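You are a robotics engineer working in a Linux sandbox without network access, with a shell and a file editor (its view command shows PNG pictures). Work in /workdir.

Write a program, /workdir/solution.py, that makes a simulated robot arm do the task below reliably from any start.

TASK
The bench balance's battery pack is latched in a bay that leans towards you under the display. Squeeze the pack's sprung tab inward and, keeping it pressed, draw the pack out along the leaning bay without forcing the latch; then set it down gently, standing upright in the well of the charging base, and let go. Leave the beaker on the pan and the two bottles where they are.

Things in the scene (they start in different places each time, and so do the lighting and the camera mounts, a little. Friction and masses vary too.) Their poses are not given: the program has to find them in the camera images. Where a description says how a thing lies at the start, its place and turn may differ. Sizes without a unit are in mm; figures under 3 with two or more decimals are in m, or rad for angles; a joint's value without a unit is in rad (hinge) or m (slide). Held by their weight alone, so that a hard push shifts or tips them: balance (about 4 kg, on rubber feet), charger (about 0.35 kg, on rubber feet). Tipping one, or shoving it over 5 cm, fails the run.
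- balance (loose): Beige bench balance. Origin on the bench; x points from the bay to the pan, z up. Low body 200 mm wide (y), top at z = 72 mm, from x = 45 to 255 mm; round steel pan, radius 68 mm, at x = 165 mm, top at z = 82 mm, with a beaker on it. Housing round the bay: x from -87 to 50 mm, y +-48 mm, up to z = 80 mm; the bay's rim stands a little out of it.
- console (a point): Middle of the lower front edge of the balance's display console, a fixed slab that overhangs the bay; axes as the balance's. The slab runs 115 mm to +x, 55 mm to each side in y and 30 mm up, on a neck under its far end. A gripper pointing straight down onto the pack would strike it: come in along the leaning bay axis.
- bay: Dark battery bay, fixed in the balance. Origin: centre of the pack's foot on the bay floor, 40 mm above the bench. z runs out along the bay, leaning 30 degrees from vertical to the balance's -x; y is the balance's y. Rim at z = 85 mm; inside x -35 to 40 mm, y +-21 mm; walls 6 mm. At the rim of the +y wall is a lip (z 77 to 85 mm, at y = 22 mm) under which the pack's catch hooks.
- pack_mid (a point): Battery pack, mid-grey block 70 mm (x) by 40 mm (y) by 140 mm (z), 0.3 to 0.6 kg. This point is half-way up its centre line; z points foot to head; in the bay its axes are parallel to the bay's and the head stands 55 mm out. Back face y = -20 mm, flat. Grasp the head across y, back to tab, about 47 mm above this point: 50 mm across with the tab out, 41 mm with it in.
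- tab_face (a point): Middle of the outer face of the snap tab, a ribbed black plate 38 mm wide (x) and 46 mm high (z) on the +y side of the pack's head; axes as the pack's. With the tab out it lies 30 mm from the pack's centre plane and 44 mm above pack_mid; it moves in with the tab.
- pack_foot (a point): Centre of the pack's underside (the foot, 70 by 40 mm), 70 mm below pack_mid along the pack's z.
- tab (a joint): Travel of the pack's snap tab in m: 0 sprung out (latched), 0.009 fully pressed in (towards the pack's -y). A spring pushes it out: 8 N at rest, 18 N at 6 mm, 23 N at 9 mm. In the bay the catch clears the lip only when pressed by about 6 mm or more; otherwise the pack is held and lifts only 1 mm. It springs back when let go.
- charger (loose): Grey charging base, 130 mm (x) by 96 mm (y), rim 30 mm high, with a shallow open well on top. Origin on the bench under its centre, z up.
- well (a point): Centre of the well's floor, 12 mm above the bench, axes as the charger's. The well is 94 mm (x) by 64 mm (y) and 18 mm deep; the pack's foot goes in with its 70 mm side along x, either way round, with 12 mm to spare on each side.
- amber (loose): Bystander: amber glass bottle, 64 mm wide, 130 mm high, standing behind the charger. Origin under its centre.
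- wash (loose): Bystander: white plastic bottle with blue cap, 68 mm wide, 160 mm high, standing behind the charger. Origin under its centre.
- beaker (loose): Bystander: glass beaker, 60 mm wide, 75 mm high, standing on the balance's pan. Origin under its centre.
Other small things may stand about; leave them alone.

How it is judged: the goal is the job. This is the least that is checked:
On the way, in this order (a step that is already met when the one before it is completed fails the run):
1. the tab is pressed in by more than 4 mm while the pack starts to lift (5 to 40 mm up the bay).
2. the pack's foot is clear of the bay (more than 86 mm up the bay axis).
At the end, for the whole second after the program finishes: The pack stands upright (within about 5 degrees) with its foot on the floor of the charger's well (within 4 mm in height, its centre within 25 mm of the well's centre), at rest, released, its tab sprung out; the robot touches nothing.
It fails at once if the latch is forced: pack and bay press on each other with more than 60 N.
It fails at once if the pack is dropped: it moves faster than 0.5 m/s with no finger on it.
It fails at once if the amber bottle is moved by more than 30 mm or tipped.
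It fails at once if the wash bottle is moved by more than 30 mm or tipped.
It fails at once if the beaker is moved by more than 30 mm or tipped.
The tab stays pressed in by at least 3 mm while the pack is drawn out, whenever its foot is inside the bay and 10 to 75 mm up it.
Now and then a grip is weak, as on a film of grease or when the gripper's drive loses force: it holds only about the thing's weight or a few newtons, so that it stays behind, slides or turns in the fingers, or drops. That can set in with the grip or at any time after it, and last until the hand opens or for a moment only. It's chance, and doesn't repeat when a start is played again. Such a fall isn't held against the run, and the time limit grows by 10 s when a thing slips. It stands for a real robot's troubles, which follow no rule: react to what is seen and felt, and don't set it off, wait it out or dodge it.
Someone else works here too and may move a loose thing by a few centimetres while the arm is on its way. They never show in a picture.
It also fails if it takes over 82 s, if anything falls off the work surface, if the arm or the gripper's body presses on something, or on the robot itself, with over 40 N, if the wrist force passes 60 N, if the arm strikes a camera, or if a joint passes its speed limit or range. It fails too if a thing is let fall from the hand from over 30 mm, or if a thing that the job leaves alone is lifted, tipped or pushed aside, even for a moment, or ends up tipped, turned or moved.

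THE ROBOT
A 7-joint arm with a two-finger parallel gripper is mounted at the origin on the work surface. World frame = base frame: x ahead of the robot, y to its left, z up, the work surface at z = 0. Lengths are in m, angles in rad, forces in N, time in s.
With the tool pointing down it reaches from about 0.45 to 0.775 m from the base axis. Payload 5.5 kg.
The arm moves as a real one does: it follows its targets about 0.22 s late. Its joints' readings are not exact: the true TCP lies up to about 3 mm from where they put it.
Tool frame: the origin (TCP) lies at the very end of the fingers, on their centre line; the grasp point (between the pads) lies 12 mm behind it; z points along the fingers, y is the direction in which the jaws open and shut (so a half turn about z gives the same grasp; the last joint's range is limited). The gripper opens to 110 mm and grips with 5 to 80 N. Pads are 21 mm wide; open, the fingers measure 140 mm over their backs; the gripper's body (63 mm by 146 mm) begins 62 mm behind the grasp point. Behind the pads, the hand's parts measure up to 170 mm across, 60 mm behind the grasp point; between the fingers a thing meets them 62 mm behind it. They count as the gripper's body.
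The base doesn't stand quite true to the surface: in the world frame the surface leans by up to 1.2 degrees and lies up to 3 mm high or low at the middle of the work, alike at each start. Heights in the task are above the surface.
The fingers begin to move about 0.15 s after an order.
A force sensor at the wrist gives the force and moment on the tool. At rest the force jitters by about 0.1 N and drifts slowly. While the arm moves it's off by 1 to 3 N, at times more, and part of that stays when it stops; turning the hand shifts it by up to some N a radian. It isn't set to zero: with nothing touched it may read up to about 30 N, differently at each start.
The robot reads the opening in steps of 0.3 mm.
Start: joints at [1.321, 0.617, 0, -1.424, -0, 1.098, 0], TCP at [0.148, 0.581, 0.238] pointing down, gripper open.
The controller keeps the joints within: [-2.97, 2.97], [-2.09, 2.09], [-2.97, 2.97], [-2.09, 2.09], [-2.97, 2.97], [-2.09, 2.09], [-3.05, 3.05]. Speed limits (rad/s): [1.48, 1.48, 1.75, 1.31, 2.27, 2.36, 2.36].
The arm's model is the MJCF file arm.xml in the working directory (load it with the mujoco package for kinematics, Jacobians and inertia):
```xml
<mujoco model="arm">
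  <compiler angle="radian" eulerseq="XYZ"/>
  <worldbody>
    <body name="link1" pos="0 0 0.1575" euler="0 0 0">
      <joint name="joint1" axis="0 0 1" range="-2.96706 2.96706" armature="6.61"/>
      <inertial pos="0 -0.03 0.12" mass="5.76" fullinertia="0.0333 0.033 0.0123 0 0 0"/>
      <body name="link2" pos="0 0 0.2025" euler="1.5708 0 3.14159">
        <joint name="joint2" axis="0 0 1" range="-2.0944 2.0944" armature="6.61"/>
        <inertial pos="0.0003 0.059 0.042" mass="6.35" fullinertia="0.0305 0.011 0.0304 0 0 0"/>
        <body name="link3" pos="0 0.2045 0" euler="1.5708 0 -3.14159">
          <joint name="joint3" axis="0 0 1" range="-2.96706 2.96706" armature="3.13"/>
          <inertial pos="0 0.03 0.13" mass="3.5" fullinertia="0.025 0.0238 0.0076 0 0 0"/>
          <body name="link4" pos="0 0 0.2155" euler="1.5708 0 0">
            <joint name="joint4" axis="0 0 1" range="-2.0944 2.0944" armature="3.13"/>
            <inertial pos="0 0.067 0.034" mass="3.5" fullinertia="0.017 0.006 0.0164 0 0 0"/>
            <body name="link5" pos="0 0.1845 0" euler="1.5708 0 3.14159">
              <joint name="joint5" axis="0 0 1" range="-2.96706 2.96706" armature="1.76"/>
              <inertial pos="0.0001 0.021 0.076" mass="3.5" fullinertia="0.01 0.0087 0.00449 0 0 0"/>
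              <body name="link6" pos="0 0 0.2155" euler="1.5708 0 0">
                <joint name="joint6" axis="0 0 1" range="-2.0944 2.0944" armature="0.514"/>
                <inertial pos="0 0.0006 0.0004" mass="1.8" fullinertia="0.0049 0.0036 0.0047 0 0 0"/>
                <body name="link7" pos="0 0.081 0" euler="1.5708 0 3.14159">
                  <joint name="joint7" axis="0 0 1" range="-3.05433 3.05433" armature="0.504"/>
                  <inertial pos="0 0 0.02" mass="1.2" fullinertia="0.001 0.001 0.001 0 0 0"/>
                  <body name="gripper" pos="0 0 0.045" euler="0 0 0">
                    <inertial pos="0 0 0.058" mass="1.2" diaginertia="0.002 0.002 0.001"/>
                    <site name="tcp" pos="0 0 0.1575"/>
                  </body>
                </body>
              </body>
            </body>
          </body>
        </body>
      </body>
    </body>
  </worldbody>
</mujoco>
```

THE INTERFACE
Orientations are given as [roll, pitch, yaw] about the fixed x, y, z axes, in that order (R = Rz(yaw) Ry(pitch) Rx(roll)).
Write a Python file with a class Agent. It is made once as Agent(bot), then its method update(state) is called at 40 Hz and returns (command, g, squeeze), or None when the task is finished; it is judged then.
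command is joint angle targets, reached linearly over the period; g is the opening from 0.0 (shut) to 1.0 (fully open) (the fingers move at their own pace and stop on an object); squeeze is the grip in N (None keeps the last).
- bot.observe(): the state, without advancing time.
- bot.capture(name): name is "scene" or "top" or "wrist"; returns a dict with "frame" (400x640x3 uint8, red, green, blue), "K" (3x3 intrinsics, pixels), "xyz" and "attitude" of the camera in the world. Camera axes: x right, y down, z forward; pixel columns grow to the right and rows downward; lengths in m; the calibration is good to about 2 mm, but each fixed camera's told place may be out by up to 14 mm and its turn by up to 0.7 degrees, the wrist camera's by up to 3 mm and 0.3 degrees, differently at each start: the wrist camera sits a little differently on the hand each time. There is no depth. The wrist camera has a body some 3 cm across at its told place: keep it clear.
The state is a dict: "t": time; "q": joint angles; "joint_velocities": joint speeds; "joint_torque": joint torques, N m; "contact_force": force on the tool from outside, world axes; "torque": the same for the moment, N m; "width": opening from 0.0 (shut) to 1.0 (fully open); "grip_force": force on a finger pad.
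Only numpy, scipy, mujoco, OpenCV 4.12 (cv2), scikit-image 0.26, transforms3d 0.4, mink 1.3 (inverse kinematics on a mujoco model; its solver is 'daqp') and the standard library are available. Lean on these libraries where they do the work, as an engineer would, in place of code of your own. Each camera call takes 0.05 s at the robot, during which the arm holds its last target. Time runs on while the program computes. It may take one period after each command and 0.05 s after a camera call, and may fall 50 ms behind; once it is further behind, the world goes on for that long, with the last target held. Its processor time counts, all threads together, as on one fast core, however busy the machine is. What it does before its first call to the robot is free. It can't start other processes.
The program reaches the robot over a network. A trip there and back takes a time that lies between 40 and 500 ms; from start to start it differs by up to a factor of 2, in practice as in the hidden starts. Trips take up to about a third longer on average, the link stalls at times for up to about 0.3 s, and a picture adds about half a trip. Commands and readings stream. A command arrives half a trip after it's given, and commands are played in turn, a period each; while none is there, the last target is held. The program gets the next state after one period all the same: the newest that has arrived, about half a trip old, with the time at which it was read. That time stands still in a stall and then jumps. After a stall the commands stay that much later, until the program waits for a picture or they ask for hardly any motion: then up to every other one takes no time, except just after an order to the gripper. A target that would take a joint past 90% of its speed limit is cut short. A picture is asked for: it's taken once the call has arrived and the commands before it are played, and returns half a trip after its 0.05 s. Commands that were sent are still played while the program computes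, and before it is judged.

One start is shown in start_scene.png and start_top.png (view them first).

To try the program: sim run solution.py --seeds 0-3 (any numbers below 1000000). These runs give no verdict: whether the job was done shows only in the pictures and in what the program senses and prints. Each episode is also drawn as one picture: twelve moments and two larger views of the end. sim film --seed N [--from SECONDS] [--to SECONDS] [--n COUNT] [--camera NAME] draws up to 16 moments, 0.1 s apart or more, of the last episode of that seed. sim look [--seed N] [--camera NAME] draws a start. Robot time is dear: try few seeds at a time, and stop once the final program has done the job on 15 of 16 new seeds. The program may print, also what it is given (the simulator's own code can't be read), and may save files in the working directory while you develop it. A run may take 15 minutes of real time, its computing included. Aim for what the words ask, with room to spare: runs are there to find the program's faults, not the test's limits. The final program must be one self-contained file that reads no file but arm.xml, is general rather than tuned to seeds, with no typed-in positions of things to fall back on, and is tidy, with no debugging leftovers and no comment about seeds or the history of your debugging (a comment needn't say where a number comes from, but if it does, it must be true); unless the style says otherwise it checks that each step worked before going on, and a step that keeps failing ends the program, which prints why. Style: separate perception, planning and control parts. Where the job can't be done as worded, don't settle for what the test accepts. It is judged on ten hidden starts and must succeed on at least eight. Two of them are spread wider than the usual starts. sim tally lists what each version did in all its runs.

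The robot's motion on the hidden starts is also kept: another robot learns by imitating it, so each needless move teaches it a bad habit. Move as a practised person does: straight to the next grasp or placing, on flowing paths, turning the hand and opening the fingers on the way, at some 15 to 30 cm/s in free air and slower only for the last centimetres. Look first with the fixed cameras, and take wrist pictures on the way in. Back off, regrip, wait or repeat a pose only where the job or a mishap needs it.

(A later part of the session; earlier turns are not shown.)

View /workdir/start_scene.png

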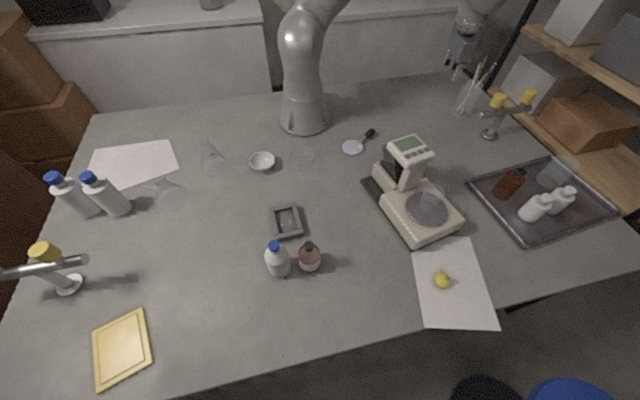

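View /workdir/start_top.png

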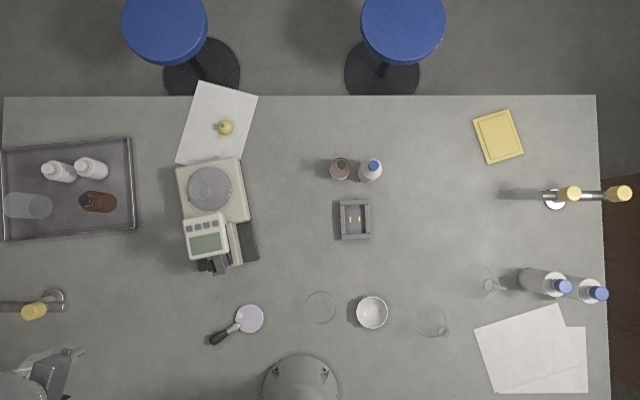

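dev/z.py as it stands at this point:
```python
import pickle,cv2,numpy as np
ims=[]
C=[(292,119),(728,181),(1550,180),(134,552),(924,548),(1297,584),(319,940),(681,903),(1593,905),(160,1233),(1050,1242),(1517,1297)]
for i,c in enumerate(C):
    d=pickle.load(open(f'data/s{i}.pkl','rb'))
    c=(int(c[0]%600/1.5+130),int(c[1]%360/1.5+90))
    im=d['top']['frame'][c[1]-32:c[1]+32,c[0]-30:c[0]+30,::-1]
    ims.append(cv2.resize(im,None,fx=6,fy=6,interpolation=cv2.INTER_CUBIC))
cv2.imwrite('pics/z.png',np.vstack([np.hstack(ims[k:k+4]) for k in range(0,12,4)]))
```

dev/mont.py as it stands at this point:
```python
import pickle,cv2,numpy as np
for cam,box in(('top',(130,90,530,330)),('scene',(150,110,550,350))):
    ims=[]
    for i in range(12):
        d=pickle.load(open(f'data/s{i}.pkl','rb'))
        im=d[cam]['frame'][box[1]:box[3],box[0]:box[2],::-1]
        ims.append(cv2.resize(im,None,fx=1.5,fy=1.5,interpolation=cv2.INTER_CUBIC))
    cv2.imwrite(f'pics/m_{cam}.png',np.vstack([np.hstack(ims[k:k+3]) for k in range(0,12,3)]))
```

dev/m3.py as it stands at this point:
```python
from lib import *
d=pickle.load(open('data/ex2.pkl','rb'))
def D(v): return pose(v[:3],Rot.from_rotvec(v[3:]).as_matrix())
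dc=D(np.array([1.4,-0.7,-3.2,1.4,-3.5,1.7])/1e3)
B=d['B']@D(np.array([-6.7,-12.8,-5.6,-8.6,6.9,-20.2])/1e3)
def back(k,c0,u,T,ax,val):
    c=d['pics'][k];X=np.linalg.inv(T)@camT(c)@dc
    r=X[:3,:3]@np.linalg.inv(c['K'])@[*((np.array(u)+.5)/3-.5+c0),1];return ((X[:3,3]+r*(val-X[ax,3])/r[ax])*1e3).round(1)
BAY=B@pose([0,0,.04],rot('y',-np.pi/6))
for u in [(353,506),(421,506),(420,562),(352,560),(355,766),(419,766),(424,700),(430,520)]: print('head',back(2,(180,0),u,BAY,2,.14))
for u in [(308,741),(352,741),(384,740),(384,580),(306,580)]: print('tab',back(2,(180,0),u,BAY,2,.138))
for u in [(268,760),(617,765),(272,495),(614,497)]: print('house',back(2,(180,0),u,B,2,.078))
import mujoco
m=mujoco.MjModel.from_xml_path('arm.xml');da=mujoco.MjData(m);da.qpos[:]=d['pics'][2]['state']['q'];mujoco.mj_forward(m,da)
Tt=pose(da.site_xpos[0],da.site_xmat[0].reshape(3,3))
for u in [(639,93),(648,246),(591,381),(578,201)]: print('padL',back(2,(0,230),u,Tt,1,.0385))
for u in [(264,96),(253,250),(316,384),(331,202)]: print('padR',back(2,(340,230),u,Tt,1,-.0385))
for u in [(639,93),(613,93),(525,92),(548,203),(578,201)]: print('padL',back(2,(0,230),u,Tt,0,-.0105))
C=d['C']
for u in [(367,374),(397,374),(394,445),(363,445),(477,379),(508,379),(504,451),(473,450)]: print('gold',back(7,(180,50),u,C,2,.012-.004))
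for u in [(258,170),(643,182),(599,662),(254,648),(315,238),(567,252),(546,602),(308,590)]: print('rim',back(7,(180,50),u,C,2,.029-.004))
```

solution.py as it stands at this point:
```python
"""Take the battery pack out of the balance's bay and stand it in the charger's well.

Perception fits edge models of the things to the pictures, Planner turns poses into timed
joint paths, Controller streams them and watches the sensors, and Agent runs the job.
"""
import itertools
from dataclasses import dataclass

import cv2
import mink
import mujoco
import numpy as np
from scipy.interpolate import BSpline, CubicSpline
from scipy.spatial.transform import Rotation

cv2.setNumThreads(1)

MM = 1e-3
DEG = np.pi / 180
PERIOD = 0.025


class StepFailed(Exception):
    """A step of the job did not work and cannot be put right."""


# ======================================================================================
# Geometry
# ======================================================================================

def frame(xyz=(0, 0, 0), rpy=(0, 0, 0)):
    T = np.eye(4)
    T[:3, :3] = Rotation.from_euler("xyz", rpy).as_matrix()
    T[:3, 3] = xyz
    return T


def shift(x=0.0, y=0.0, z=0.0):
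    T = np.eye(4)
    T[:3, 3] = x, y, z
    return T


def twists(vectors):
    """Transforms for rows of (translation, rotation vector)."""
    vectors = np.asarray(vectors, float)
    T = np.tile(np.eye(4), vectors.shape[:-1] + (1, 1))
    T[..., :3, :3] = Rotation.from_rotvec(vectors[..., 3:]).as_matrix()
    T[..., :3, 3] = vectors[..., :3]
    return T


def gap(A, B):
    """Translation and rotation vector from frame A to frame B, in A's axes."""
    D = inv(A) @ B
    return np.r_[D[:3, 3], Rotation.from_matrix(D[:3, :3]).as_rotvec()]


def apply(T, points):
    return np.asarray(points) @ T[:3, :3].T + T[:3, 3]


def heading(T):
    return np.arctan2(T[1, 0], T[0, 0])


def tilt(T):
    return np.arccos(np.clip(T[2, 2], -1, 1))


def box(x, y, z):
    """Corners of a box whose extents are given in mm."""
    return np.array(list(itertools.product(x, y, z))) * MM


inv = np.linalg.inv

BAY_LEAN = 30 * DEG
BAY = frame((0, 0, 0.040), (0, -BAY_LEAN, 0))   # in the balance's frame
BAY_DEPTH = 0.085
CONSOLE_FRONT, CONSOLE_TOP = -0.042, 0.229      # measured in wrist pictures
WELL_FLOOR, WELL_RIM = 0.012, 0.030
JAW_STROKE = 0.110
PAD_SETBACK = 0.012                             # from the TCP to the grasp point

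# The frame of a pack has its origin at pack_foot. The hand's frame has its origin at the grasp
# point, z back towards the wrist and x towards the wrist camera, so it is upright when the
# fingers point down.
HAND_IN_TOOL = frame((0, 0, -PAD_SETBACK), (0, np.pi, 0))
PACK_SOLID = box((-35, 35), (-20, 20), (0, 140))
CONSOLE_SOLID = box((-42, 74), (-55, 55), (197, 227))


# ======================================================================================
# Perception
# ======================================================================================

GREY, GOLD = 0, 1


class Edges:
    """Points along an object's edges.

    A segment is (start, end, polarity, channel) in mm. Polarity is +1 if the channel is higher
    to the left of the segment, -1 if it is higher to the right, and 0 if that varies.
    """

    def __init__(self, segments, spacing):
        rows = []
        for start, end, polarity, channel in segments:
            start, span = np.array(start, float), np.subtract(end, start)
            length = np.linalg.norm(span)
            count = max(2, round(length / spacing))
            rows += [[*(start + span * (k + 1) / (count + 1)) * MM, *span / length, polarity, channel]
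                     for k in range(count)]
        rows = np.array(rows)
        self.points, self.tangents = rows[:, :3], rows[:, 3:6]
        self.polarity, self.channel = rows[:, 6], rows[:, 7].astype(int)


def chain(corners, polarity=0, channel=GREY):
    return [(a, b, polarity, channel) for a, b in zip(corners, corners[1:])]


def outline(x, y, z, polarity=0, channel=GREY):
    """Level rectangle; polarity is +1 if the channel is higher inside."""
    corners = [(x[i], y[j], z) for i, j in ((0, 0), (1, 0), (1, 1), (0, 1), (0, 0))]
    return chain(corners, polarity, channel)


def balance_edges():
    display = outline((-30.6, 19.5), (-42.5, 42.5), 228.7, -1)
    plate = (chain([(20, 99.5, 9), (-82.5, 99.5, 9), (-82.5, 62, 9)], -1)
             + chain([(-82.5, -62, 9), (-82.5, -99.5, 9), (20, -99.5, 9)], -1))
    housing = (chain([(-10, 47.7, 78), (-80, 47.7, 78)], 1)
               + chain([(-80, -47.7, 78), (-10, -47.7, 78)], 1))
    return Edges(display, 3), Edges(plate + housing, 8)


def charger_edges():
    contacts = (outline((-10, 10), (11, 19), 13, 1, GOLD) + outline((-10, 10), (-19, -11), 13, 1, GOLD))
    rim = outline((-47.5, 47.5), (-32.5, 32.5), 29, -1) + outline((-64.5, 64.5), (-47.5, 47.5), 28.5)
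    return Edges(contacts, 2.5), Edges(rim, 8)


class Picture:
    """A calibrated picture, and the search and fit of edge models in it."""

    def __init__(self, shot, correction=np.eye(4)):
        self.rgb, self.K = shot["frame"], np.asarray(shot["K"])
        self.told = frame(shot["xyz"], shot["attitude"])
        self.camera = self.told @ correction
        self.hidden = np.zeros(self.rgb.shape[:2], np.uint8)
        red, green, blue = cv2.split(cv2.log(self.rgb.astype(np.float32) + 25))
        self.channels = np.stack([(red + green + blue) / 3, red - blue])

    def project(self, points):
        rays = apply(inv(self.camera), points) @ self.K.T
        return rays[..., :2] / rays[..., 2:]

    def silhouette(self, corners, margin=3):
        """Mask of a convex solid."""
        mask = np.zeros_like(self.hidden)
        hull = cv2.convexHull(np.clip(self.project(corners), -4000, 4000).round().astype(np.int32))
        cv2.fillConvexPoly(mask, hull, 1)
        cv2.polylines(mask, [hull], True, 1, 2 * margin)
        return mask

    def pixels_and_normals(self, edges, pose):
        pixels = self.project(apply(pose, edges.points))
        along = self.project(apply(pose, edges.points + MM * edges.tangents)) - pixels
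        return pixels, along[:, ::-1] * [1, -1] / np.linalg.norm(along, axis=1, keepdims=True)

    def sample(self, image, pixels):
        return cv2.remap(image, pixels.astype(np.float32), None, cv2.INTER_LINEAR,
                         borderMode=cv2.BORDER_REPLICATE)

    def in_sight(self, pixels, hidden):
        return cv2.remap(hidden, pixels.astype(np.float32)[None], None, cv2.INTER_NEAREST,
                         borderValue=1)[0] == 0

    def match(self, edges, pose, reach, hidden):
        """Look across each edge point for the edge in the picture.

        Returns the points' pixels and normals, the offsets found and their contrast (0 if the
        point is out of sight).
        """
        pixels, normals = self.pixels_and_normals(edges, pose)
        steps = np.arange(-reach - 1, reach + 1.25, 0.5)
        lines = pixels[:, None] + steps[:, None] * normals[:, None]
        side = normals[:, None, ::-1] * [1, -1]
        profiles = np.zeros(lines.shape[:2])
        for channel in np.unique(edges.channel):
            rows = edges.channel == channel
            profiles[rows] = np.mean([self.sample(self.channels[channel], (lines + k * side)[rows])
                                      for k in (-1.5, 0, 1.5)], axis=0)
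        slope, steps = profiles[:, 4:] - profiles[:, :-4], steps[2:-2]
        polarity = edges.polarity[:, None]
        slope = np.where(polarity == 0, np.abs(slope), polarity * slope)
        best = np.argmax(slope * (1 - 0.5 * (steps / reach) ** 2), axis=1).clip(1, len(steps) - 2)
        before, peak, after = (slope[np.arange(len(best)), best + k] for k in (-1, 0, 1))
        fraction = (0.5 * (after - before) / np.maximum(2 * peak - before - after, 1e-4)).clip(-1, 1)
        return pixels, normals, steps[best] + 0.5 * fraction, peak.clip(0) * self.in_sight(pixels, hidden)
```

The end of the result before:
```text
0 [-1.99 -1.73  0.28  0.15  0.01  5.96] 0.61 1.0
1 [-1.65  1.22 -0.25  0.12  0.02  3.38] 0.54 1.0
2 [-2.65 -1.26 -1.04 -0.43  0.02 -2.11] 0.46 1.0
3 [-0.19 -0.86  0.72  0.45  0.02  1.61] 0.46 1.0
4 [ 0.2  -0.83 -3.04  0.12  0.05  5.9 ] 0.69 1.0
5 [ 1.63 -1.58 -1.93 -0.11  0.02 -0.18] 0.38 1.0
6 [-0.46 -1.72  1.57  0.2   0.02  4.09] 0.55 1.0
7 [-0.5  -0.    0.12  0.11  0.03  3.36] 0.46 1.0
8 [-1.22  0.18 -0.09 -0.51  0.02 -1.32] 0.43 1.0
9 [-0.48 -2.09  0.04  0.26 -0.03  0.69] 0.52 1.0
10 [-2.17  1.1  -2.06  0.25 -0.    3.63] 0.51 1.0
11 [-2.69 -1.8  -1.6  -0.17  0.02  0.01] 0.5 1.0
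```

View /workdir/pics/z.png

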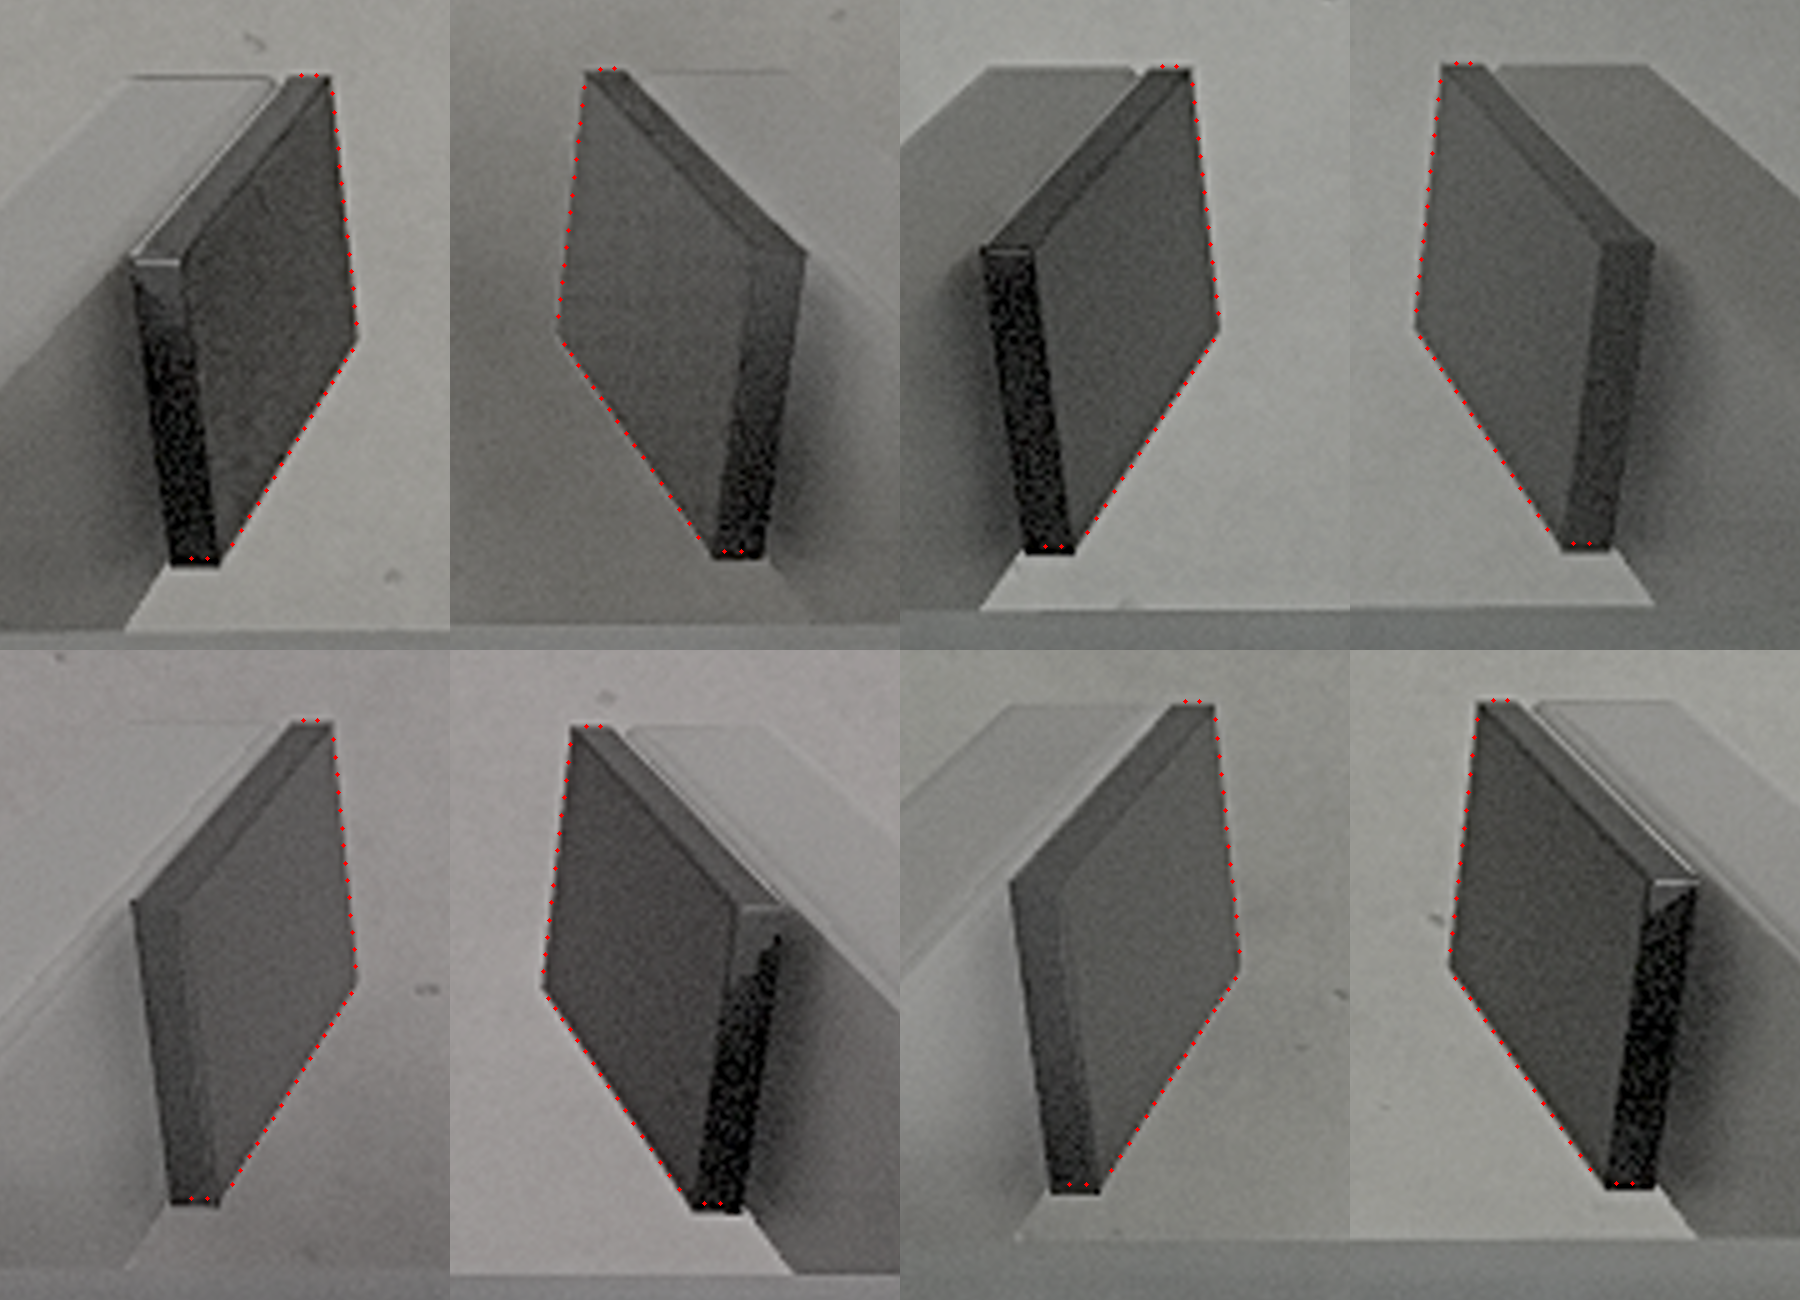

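```bash
cd /workdir; python - <<'E'
s=open('solution.py').read()
head=s[:s.index('GREY, GOLD = 0, 1')]
open('dev/p0.py','w').write(head)
E
cat > dev/p1.py <<'E'
GREY, GOLD = 0, 1


class Edges:
    """Points along a thing's edges, from groups of (spacing, segments).

    A segment is (start, end, polarity, channel) in mm. Polarity is +1 if the channel is higher
    to the left of the segment, -1 if it is higher to the right, and 0 if that varies.
    """

    def __init__(self, *groups):
        rows = []
        for spacing, segments in groups:
            for start, end, polarity, channel in segments:
                span = np.subtract(end, start)
                length = np.linalg.norm(span)
                count = max(2, round(length / spacing))
                rows += [[*(start + span * (k + 1) / (count + 1)) * MM, *span / length, polarity, channel]
                         for k in range(count)]
        rows = np.array(rows)
        self.points, self.tangents = rows[:, :3], rows[:, 3:6]
        self.polarity, self.channel = rows[:, 6], rows[:, 7].astype(int)


def chain(corners, polarity=0, channel=GREY):
    return [(a, b, polarity, channel) for a, b in zip(corners, corners[1:])]


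def outline(x, y, z, polarity=0, channel=GREY):
    """Level rectangle; polarity is +1 if the channel is higher inside."""
    corners = [(x[i], y[j], z) for i, j in ((0, 0), (1, 0), (1, 1), (0, 1), (0, 0))]
    return chain(corners, polarity, channel)


def pad_edges(opening):
    """Outline of the two black pads in the hand's frame."""
    segments = []
    for side in (1, -1):
        inner, outer = side * opening / MM / 2, side * (opening / MM / 2 + 3)
        segments += chain([(10.5, outer, -12), (10.5, inner, -12), (-10.5, inner, -12),
                           (-10.5, inner, 14), (-10.5, outer, 14)], side)
    return Edges((1.5, segments))


# Display, dark base plate and the housing's sides. Sizes that the task doesn't give were
# measured in wrist pictures.
BALANCE_EDGES = Edges(
    (5, outline((-30.6, 19.5), (-42.5, 42.5), 228.7, -1)),
    (10, chain([(20, 99.5, 9), (-82.5, 99.5, 9), (-82.5, 62, 9)], -1)
     + chain([(-82.5, -62, 9), (-82.5, -99.5, 9), (20, -99.5, 9)], -1)
     + chain([(-10, 47.7, 78), (-80, 47.7, 78)], 1) + chain([(-80, -47.7, 78), (-10, -47.7, 78)], 1)))
# Gold contacts, and the inside and outside of the rim.
CHARGER_EDGES = Edges(
    (4, outline((-10, 10), (11, 19), 13, 1, GOLD) + outline((-10, 10), (-19, -11), 13, 1, GOLD)),
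    (10, outline((-47.5, 47.5), (-32.5, 32.5), 29, -1) + outline((-64.5, 64.5), (-47.5, 47.5), 28.5)))
# Top of the pack's head, with the dark notch in which the tab moves.
HEAD_SEGMENTS = (
    chain([(23, 19.7, 140), (34.7, 19.7, 140), (34.7, -19.7, 140), (-34.7, -19.7, 140),
           (-34.7, 19.7, 140), (-23, 19.7, 140)])
    + chain([(23, 19, 140), (23, 5.5, 140), (-23, 5.5, 140), (-23, 19, 140)], 1))
HEAD_EDGES = Edges((3, HEAD_SEGMENTS))
# The head, and the narrow face that is turned to the wrist camera when the pack is held.
HELD_EDGES = Edges(
    (3, HEAD_SEGMENTS),
    (6, chain([(34.7, 19.7, 135), (34.7, 19.7, 0)]) + chain([(34.7, -19.7, 135), (34.7, -19.7, 0)])),
    (3, chain([(34.7, 19.7, 0), (34.7, -19.7, 0)])))

# Things seen from above, as patches (x range, y range in mm, colour) painted in turn.
CONSOLE_PATCHES = [((-39, 72), (-53, 53), (190, 190, 180)), ((-31, 20), (-42, 42), (125, 138, 115))] + [
    ((36, 52), (y - 8, y + 8), (115, 115, 115)) for y in (-36, -12, 12, 36)]
CHARGER_PATCHES = [((-62, 62), (-46, 46), (135, 135, 137)), ((-47, 47), (-32, 32), (95, 95, 97)),
                   ((-41, 41), (-26, 26), (120, 120, 122))] + [
    ((-10, 10), (y - 4, y + 4), (200, 170, 120)) for y in (-15, 15)]


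def grid(x=(0,), y=(0,), z=(0,), pitch=(0,), yaw=(0,)):
    """Transforms for all combinations of the given offsets (mm and degrees)."""
    rows = np.stack(np.meshgrid(x, y, z, (0,), pitch, yaw), axis=-1).reshape(-1, 6)
    return twists(rows * np.repeat([MM, DEG], 3))


def span(limit, step):
    return np.arange(-limit, limit + step / 2, step)


def spread(xyz, rpy):
    """Standard deviations of a pose, from mm and degrees."""
    return np.r_[np.multiply(xyz, MM), np.multiply(rpy, DEG)]


class Picture:
    """A calibrated picture, and the search and fit of edge models in it."""

    CLEAR_EDGE = 0.12   # step in log brightness that counts as a full edge

    def __init__(self, shot, correction=np.eye(4)):
        self.rgb, self.K = shot["frame"], np.asarray(shot["K"])
        self.told = frame(shot["xyz"], shot["attitude"])
        self.camera = self.told @ correction
        self.hidden = np.zeros(self.rgb.shape[:2], np.uint8)
        red, green, blue = cv2.split(cv2.log(self.rgb.astype(np.float32) + 25))
        self.channels = [(red + green + blue) / 3, red - blue]

    def project(self, points):
        rays = apply(inv(self.camera), points) @ self.K.T
        return rays[..., :2] / rays[..., 2:]

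    def silhouette(self, corners, margin=3):
        """Mask of a convex solid."""
        mask = np.zeros_like(self.hidden)
        hull = cv2.convexHull(np.clip(self.project(corners), -4000, 4000).round().astype(np.int32))
        cv2.fillConvexPoly(mask, hull, 1)
        cv2.polylines(mask, [hull], True, 1, 2 * margin)
        return mask

    def plan_view(self, image, plane, half_size, step):
        """The image resampled on a square about the origin of a plane, x along the rows."""
        size = int(2 * half_size / step) + 1
        to_plane = np.array([[step, 0, -half_size], [0, step, -half_size], [0, 0, 0], [0, 0, 1]])
        homography = self.K @ (inv(self.camera) @ plane @ to_plane)[:3]
        return cv2.warpPerspective(image, homography, (size, size), borderMode=cv2.BORDER_REPLICATE,
                                   flags=cv2.INTER_LINEAR | cv2.WARP_INVERSE_MAP)

    def search(self, edges, pose, offsets, blur, hidden):
        """Of the poses `pose @ offsets`, the one whose edges best agree with the picture."""
        _, normals = self._pixels_and_normals(edges, pose)
        projections = (self.K @ (inv(self.camera) @ pose @ offsets)[:, :3]).astype(np.float32)
        scores = np.zeros(len(offsets))
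        for channel in np.unique(edges.channel):
            rows = edges.channel == channel
            points = np.c_[edges.points[rows], np.ones(rows.sum())].astype(np.float32)
            u, v, w = (projections[:, k] @ points.T for k in range(3))
            smooth = cv2.GaussianBlur(self.channels[channel], (0, 0), blur)
            slope = 0
            for axis in (0, 1):
                gradient = cv2.Sobel(smooth, -1, 1 - axis, axis, scale=0.3 * blur / self.CLEAR_EDGE)
                gradient[hidden > 0] = 0
                slope = slope + normals[rows, axis].astype(np.float32) * cv2.remap(
                    gradient, u / w, v / w, cv2.INTER_NEAREST)
            polarity = edges.polarity[rows].astype(np.float32)
            slope = np.where(polarity == 0, np.abs(slope), polarity * slope)
            scores += (slope / (1 + np.abs(slope))).sum(axis=1)
        return pose @ offsets[np.argmax(scores)]

    def fit(self, edges, pose, prior, sigma, reaches, hidden):
        """Robust fit of a pose, held towards `prior` with standard deviations `sigma`.

        Returns the pose and the share of the edge points in sight that lie on an edge.
        """
        nudges = twists(1e-5 * np.eye(6))
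        for reach in reaches:
            pixels, normals, offsets, contrast, seen = self._match(edges, pose, reach, hidden)
            jacobian = np.stack([((self.project(apply(pose @ T, edges.points)) - pixels) * normals).sum(1)
                                 for T in nudges], axis=1) / 1e-5
            from_prior, step = gap(prior, pose), np.zeros(6)
            for scale in (reach, reach / 2, reach / 3, reach / 3):
                weights = seen * np.minimum(contrast / self.CLEAR_EDGE, 1) / (
                    1 + ((offsets - jacobian @ step) / scale) ** 2) ** 2 / max(1.5, reach / 2) ** 2
                step = np.linalg.solve(jacobian.T * weights @ jacobian + np.diag(sigma ** -2),
                                       jacobian.T @ (weights * offsets) - from_prior / sigma ** 2)
            pose = pose @ twists(step)
        on_edge = seen & (contrast > self.CLEAR_EDGE / 2) & (np.abs(offsets - jacobian @ step) < 1.5)
        return pose, on_edge.sum() / max(seen.sum(), 0.3 * len(seen))

    def _pixels_and_normals(self, edges, pose):
        pixels = self.project(apply(pose, edges.points))
        along = self.project(apply(pose, edges.points + MM * edges.tangents)) - pixels
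        return pixels, along[:, ::-1] * [1, -1] / np.linalg.norm(along, axis=1, keepdims=True)

    def _match(self, edges, pose, reach, hidden):
        """Look across each edge point, up to `reach` pixels away, for the edge in the picture."""
        pixels, normals = self._pixels_and_normals(edges, pose)
        steps = np.arange(-reach - 1, reach + 1.25, 0.5)
        lines = pixels[:, None] + steps[:, None] * normals[:, None]
        along = normals[:, None, ::-1] * [1, -1]
        profiles = np.zeros(lines.shape[:2])
        for channel in np.unique(edges.channel):
            rows = edges.channel == channel
            profiles[rows] = np.mean(
                [cv2.remap(self.channels[channel], (lines + k * along)[rows].astype(np.float32), None,
                           cv2.INTER_LINEAR, borderMode=cv2.BORDER_REPLICATE) for k in (-1.5, 0, 1.5)], axis=0)
        slope, steps = profiles[:, 4:] - profiles[:, :-4], steps[2:-2]
        polarity = edges.polarity[:, None]
        slope = np.where(polarity == 0, np.abs(slope), polarity * slope)
        best = np.argmax(slope * (1 - 0.5 * (steps / reach) ** 2), axis=1).clip(1, len(steps) - 2)
        before, peak, after = (slope[np.arange(len(best)), best + k] for k in (-1, 0, 1))
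        fraction = (0.5 * (after - before) / np.maximum(2 * peak - before - after, 1e-4)).clip(-1, 1)
        seen = cv2.remap(hidden, pixels.astype(np.float32)[None], None, cv2.INTER_NEAREST, borderValue=1)[0] == 0
        return pixels, normals, steps[best] + 0.5 * fraction, peak.clip(0), seen


class Template:
    """A painted top view of a thing, to be found anywhere on the bench by correlation."""

    STEP = 0.005
    COLOUR_AXES = np.array([[1, 1, 1], [9, 0, -9], [-4.5, 9, -4.5]], np.float32) / 3

    def __init__(self, patches, height):
        self.height = height
        (x0, x1), (y0, y1), _ = patches[0]
        canvas = np.zeros((y1 - y0, x1 - x0, 3), np.float32)
        for x, y, colour in patches:
            canvas[y[0] - y0:y[1] - y0, x[0] - x0:x[1] - x0] = colour
        small = cv2.resize(canvas, None, fx=MM / self.STEP, fy=MM / self.STEP, interpolation=cv2.INTER_AREA)
        self.image = cv2.transform(cv2.GaussianBlur(small, (0, 0), 0.5), self.COLOUR_AXES)
        self.corner = np.array([x0, y0]) * MM + self.STEP / 2

    def candidates(self, picture, centre, half_size):
        """Poses on the bench that match, best first, one for each turn tried."""
        image = cv2.transform(cv2.GaussianBlur(picture.rgb.astype(np.float32), (0, 0), 0.6), self.COLOUR_AXES)
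        found = []
        for yaw in np.arange(-90, 90, 12) * DEG:
            plane = frame((*centre, self.height), (0, 0, yaw))
            view = picture.plan_view(image, plane, half_size, self.STEP)
            _, score, _, at = cv2.minMaxLoc(cv2.matchTemplate(view, self.image, cv2.TM_CCOEFF_NORMED))
            found.append((score, plane @ shift(*np.array(at) * self.STEP - half_size - self.corner, -self.height)))
        return [pose for _, pose in sorted(found, key=lambda item: -item[0])]


class Perception:
    """Finds the things in the pictures. A look returns None if it doesn't find its thing."""

    WORK_CENTRE, WORK_HALF_SIZE = (0.58, 0.0), 0.62   # covers the arm's reach in front of the base
    CONSOLE = Template(CONSOLE_PATCHES, CONSOLE_TOP)
    CHARGER = Template(CHARGER_PATCHES, (WELL_FLOOR + WELL_RIM) / 2)
    MOVED = grid(x=span(64, 4), y=span(64, 4), yaw=span(18, 6))
    RAISED = grid(z=np.arange(-2, 70, 2))
    SLIPPED = grid(x=span(24, 2), z=np.arange(-32, 21, 2), pitch=span(40, 4))

    def __init__(self, bot):
        self.bot = bot
        self.correction = np.eye(4)     # true wrist camera in the told one
        self.hand_in_camera = None      # in the told wrist camera

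    def calibrate_wrist(self, hand, opening):
        """Find how the wrist camera really sits from where it sees the pads; the arm is at rest."""
        picture = Picture(self.bot.capture("wrist"))
        self.hand_in_camera = inv(picture.told) @ hand
        seen, quality = picture.fit(pad_edges(opening), hand, hand, spread((3, 3, 3), (0.2, 0.2, 0.2)),
                                    (14, 8, 4, 2.5), picture.hidden)
        if quality > 0.6:
            self.correction = self.hand_in_camera @ inv(seen) @ picture.told

    def survey(self):
        """Rough poses of the balance and the charger from the top camera."""
        picture = Picture(self.bot.capture("top"))
        poses = []
        for template, edges in ((self.CONSOLE, BALANCE_EDGES), (self.CHARGER, CHARGER_EDGES)):
            fits = [picture.fit(edges, pose, pose, spread((10, 10, 0.1), (0.01, 0.01, 10)), (4, 3, 2), picture.hidden)
                    for pose in template.candidates(picture, self.WORK_CENTRE, self.WORK_HALF_SIZE)[:5]]
            pose, quality = max(fits, key=lambda fit: fit[1])
            poses.append(pose if quality > 0.5 else None)
        return poses

    def wrist_picture(self, opening):
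        """A wrist picture with the fingers and the gripper's body masked out."""
        picture = Picture(self.bot.capture("wrist"), self.correction)
        picture.hand = picture.told @ self.hand_in_camera
        half = opening / MM / 2
        for solid in (box((-11, 11), (half, half + 15), (-12, 70)), box((-11, 11), (-half - 15, -half), (-12, 70)),
                      box((-32, 21), (-73, 73), (62, 70))):
            picture.hidden |= picture.silhouette(apply(picture.hand, solid), margin=2)
        return picture

    def balance(self, picture, expected):
        def fit(start):
            prior = frame((*start[:2, 3], 0), (0, 0, heading(start)))
            return picture.fit(BALANCE_EDGES, start, prior, spread((20, 20, 6), (0.7, 0.7, 10)),
                               (12, 7, 4, 2.5), picture.hidden)

        return self._track(picture, BALANCE_EDGES, expected, fit, picture.hidden, 0.6)

    def charger(self, picture, expected, pack=None):
        """The charger; `pack` is the pose of the pack if that hides part of it."""
        hidden = picture.hidden
        if pack is not None:
            hidden = hidden | picture.silhouette(apply(pack, PACK_SOLID), margin=4)

        def fit(start):
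            return picture.fit(CHARGER_EDGES, start, start, spread((20, 20, 2), (0.3, 0.3, 10)), (8, 5, 3), hidden)

        return self._track(picture, CHARGER_EDGES, expected, fit, hidden, 0.55)

    def pack_in_bay(self, picture, balance):
        hidden = picture.hidden | picture.silhouette(apply(balance, CONSOLE_SOLID), margin=1)
        seated = balance @ BAY
        start = picture.search(HEAD_EDGES, seated, self.RAISED, 1.5, hidden)
        pose, quality = picture.fit(HEAD_EDGES, start, start, spread((2, 1, 2), (0.2, 0.5, 0.3)), (5, 3, 2.5), hidden)
        return pose if quality > 0.5 else None

    def pack_in_hand(self, picture, expected):
        """The pack's pose in the hand's frame; it may have slid or turned between the pads."""
        def fit(start):
            return picture.fit(HELD_EDGES, start, start, spread((5, 1, 5), (0.4, 3, 0.4)), (8, 5, 3), picture.hidden)

        pose, quality = fit(picture.hand @ expected)
        if quality < 0.75:
            start = picture.search(HELD_EDGES, picture.hand, self.SLIPPED @ expected, 2.5, picture.hidden)
            pose, quality = max((pose, quality), fit(start), key=lambda item: item[1])
        return inv(picture.hand) @ pose if quality > 0.5 else None

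    def _track(self, picture, edges, expected, fit, hidden, least_quality):
        """Fit where the thing is expected, and search round about if it isn't clearly there."""
        pose, quality = fit(expected)
        if quality < 0.8:
            start = picture.search(edges, expected, self.MOVED, 3, hidden)
            pose, quality = max((pose, quality), fit(start), key=lambda item: item[1])
        return pose if quality > least_quality else None


E
cat dev/p0.py dev/p1.py > solution.py
cat > dev/vis.py <<'E'
import sys;sys.path.insert(0,'/workdir')
from solution import *
import solution as S,pickle,time
QL=[]
_f=Picture.fit
def fit(s,*a):
    r=_f(s,*a);QL.append(round(float(r[1]),2));return r
Picture.fit=fit
def q():
    r=list(QL);QL.clear();return r
def P6(T): return None if T is None else np.r_[T[:3,3]*1e3,Rotation.from_matrix(T[:3,:3]).as_euler('xyz',degrees=True)].round(1)
np.set_printoptions(suppress=True,linewidth=170)
class Bot:
    def capture(s,n): return s.d[n]
def draw(p,items,k=2):
    im=cv2.resize(np.clip(255*(p.rgb[...,::-1]/255.)**.75,0,255).astype(np.uint8),None,fx=k,fy=k,interpolation=cv2.INTER_CUBIC)
    for (E,T),c in zip(items,[(0,0,255),(0,255,0),(255,0,0)]):
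        if T is not None:
            for u in p.project(apply(T,E.points)).clip(-1e4,1e4): cv2.circle(im,tuple(((u+.5)*k).astype(int)),1,c,-1)
    return im
def sheet(ims,n,name='pics/z.png'):
    ims=list(ims)+[ims[0]*0]*(-len(ims)%n);cv2.imwrite(name,np.vstack([np.hstack(ims[k:k+n]) for k in range(0,len(ims),n)]))
m=mujoco.MjModel.from_xml_path('/workdir/arm.xml');da=mujoco.MjData(m)
def fk(q):
    da.qpos[:]=q;mujoco.mj_kinematics(m,da);T=np.eye(4);T[:3,:3]=da.site_xmat[0].reshape(3,3);T[:3,3]=da.site_xpos[0];return T@HAND_IN_TOOL
E
cat > dev/t1.py <<'E'
from vis import *
b=Bot();pe=Perception(b)
for i in [0,1,3,4,5,6,7,8,9,10,11,2]:
    b.d=pickle.load(open(f'data/s{i}.pkl','rb'));t=time.time();B,C=pe.survey();t=time.time()-t;pe.calibrate_wrist(fk(b.d['state']['q']),.11)
    print(i,P6(B),P6(C),q(),round(t,2))
d=pickle.load(open('data/ex2.pkl','rb'));ims=[]
for k in range(1,8):
    b.d={'wrist':d['pics'][k]};t=time.time();p=pe.wrist_picture(d['pics'][k]['state']['width']*.11)
    if k<6:
        B1=pe.balance(p,B@frame((.03,-.02,0),(0,0,.1)));t=time.time()-t;K=pe.pack_in_bay(p,B1);print(P6(B1),P6(inv(B1@BAY)@K),q(),round(t,3));ims.append(draw(p,[(BALANCE_EDGES,B1),(HEAD_EDGES,K)],3)[:900,500:1400])
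    else:
        C1=pe.charger(p,C@frame((.03,-.02,-.004),(0,0,.1)));print(P6(C1),q());ims.append(draw(p,[(CHARGER_EDGES,C1)],3)[:900,500:1400])
sheet([ims[i] for i in(1,2,3,6)],2)
E
python dev/t1.py
```

View /workdir/pics/z.png

```text
0 [614.3 239.2   0.   -0.    0.  -19.7] [707.9 -67.7  -0.    0.    0.    8.3] [0.83, 0.83, 0.83, 0.0, 0.0, 0.89, 0.89, 0.89, 0.82, 0.47, 1.0] 0.44
1 [ 651.3 -128.3    0.     0.     0.    17.1] [560.7 273.1  -0.   -0.   -0.   -3.5] [0.89, 0.91, 0.85, 0.0, 0.18, 0.93, 0.93, 0.92, 0.89, 0.19, 1.0] 0.45
3 [ 483.6 -169.1   -0.    -0.     0.     3.6] [519.5 261.1  -0.   -0.   -0.  -13.3] [0.88, 0.84, 0.43, 0.42, 0.16, 0.84, 0.85, 0.12, 0.19, 0.19, 1.0] 0.45
4 [504.4 247.3  -0.   -0.    0.  -17.7] [ 559.3 -147.3   -0.    -0.     0.   -15.4] [0.84, 0.83, 0.81, 0.46, 0.0, 0.81, 0.83, 0.89, 0.76, 0.22, 0.97] 0.45
5 [ 459.  -164.4   -0.    -0.     0.    -9.1] [473.1 338.1  -0.   -0.   -0.  -18.8] [0.96, 0.96, 0.33, 0.34, 0.33, 0.83, 0.17, 0.23, 0.22, 0.18, 1.0] 0.44
6 [558.2 280.1   0.   -0.    0.   -4.3] [ 502.1 -143.3   -0.    -0.    -0.    -5.8] [0.88, 0.88, 0.88, 0.41, 0.46, 0.79, 0.81, 0.82, 0.52, 0.49, 1.0] 0.42
7 [ 435.3 -301.8   -0.    -0.     0.   -10.2] [558.8 399.3  -0.    0.    0.   13.5] [0.9, 0.9, 0.9, 0.43, 0.42, 0.94, 0.94, 0.89, 0.17, 0.19, 1.0] 0.45
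8 [495.6 196.3   0.   -0.    0.   11.6] [ 562.4 -296.     0.     0.    -0.    -5.5] [0.84, 0.81, 0.84, 0.55, 0.3, 0.83, 0.83, 0.25, 0.24, 0.35, 1.0] 0.4
9 [705.6 -82.    0.   -0.    0.   10.6] [653.1 232.7  -0.   -0.    0.   16.7] [0.99, 0.99, 0.99, 0.0, 0.0, 0.85, 0.85, 0.86, 0.74, 0.65, 1.0] 0.44
10 [542.1 229.2   0.   -0.    0.  -14.1] [ 597.4 -374.8   -0.     0.    -0.    13.4] [0.83, 0.81, 0.0, 0.22, 0.23, 0.93, 0.93, 0.95, 0.93, 0.45, 1.0] 0.35
11 [512.2 209.7  -0.   -0.    0.  -19. ] [ 452.8 -107.3   -0.     0.     0.   -14.9] [0.82, 0.84, 0.81, 0.0, 0.0, 0.96, 0.95, 0.96, 0.78, 0.5, 1.0] 0.36
2 [616.4 174.6   0.   -0.    0.  -16.6] [ 570.9 -161.4    0.    -0.     0.   -18.2] [0.84, 0.85, 0.86, 0.28, 0.21, 0.84, 0.87, 0.88, 0.5, 0.66, 1.0] 0.38
[604.1 168.9  -2.8  -0.5   0.2 -16. ] [ 0.3  0.  -2.7 -0.  -0.1 -0. ] [0.33, 1.0, 0.97] 0.038
[604.1 168.9  -3.4  -0.5   0.3 -16.1] [ 0.   0.1 -2.7 -0.  -0.1  0. ] [0.13, 0.94, 0.9] 0.04
[604.4 169.5  -5.7  -0.3   0.6 -16.1] [ 0.1 -0.  -0.4  0.  -0.1  0.1] [0.38, 0.8, 0.95] 0.035
[604.7 168.8  -2.2  -0.8   0.3 -16.1] [ 0.2 -0.7 -3.2  0.1 -0.2 -0.1] [0.13, 0.87, 0.97] 0.035
[603.4 169.4  -3.3  -0.4   0.2 -16. ] [ 0.2  0.2 -3.  -0.  -0.1 -0. ] [0.25, 0.87, 0.72] 0.028
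[ 558.1 -165.6   -4.2   -0.     0.   -17.2] [0.12, 0.75]
[ 558.8 -164.6   -3.2   -0.     0.   -17.8] [0.09, 0.78]
```

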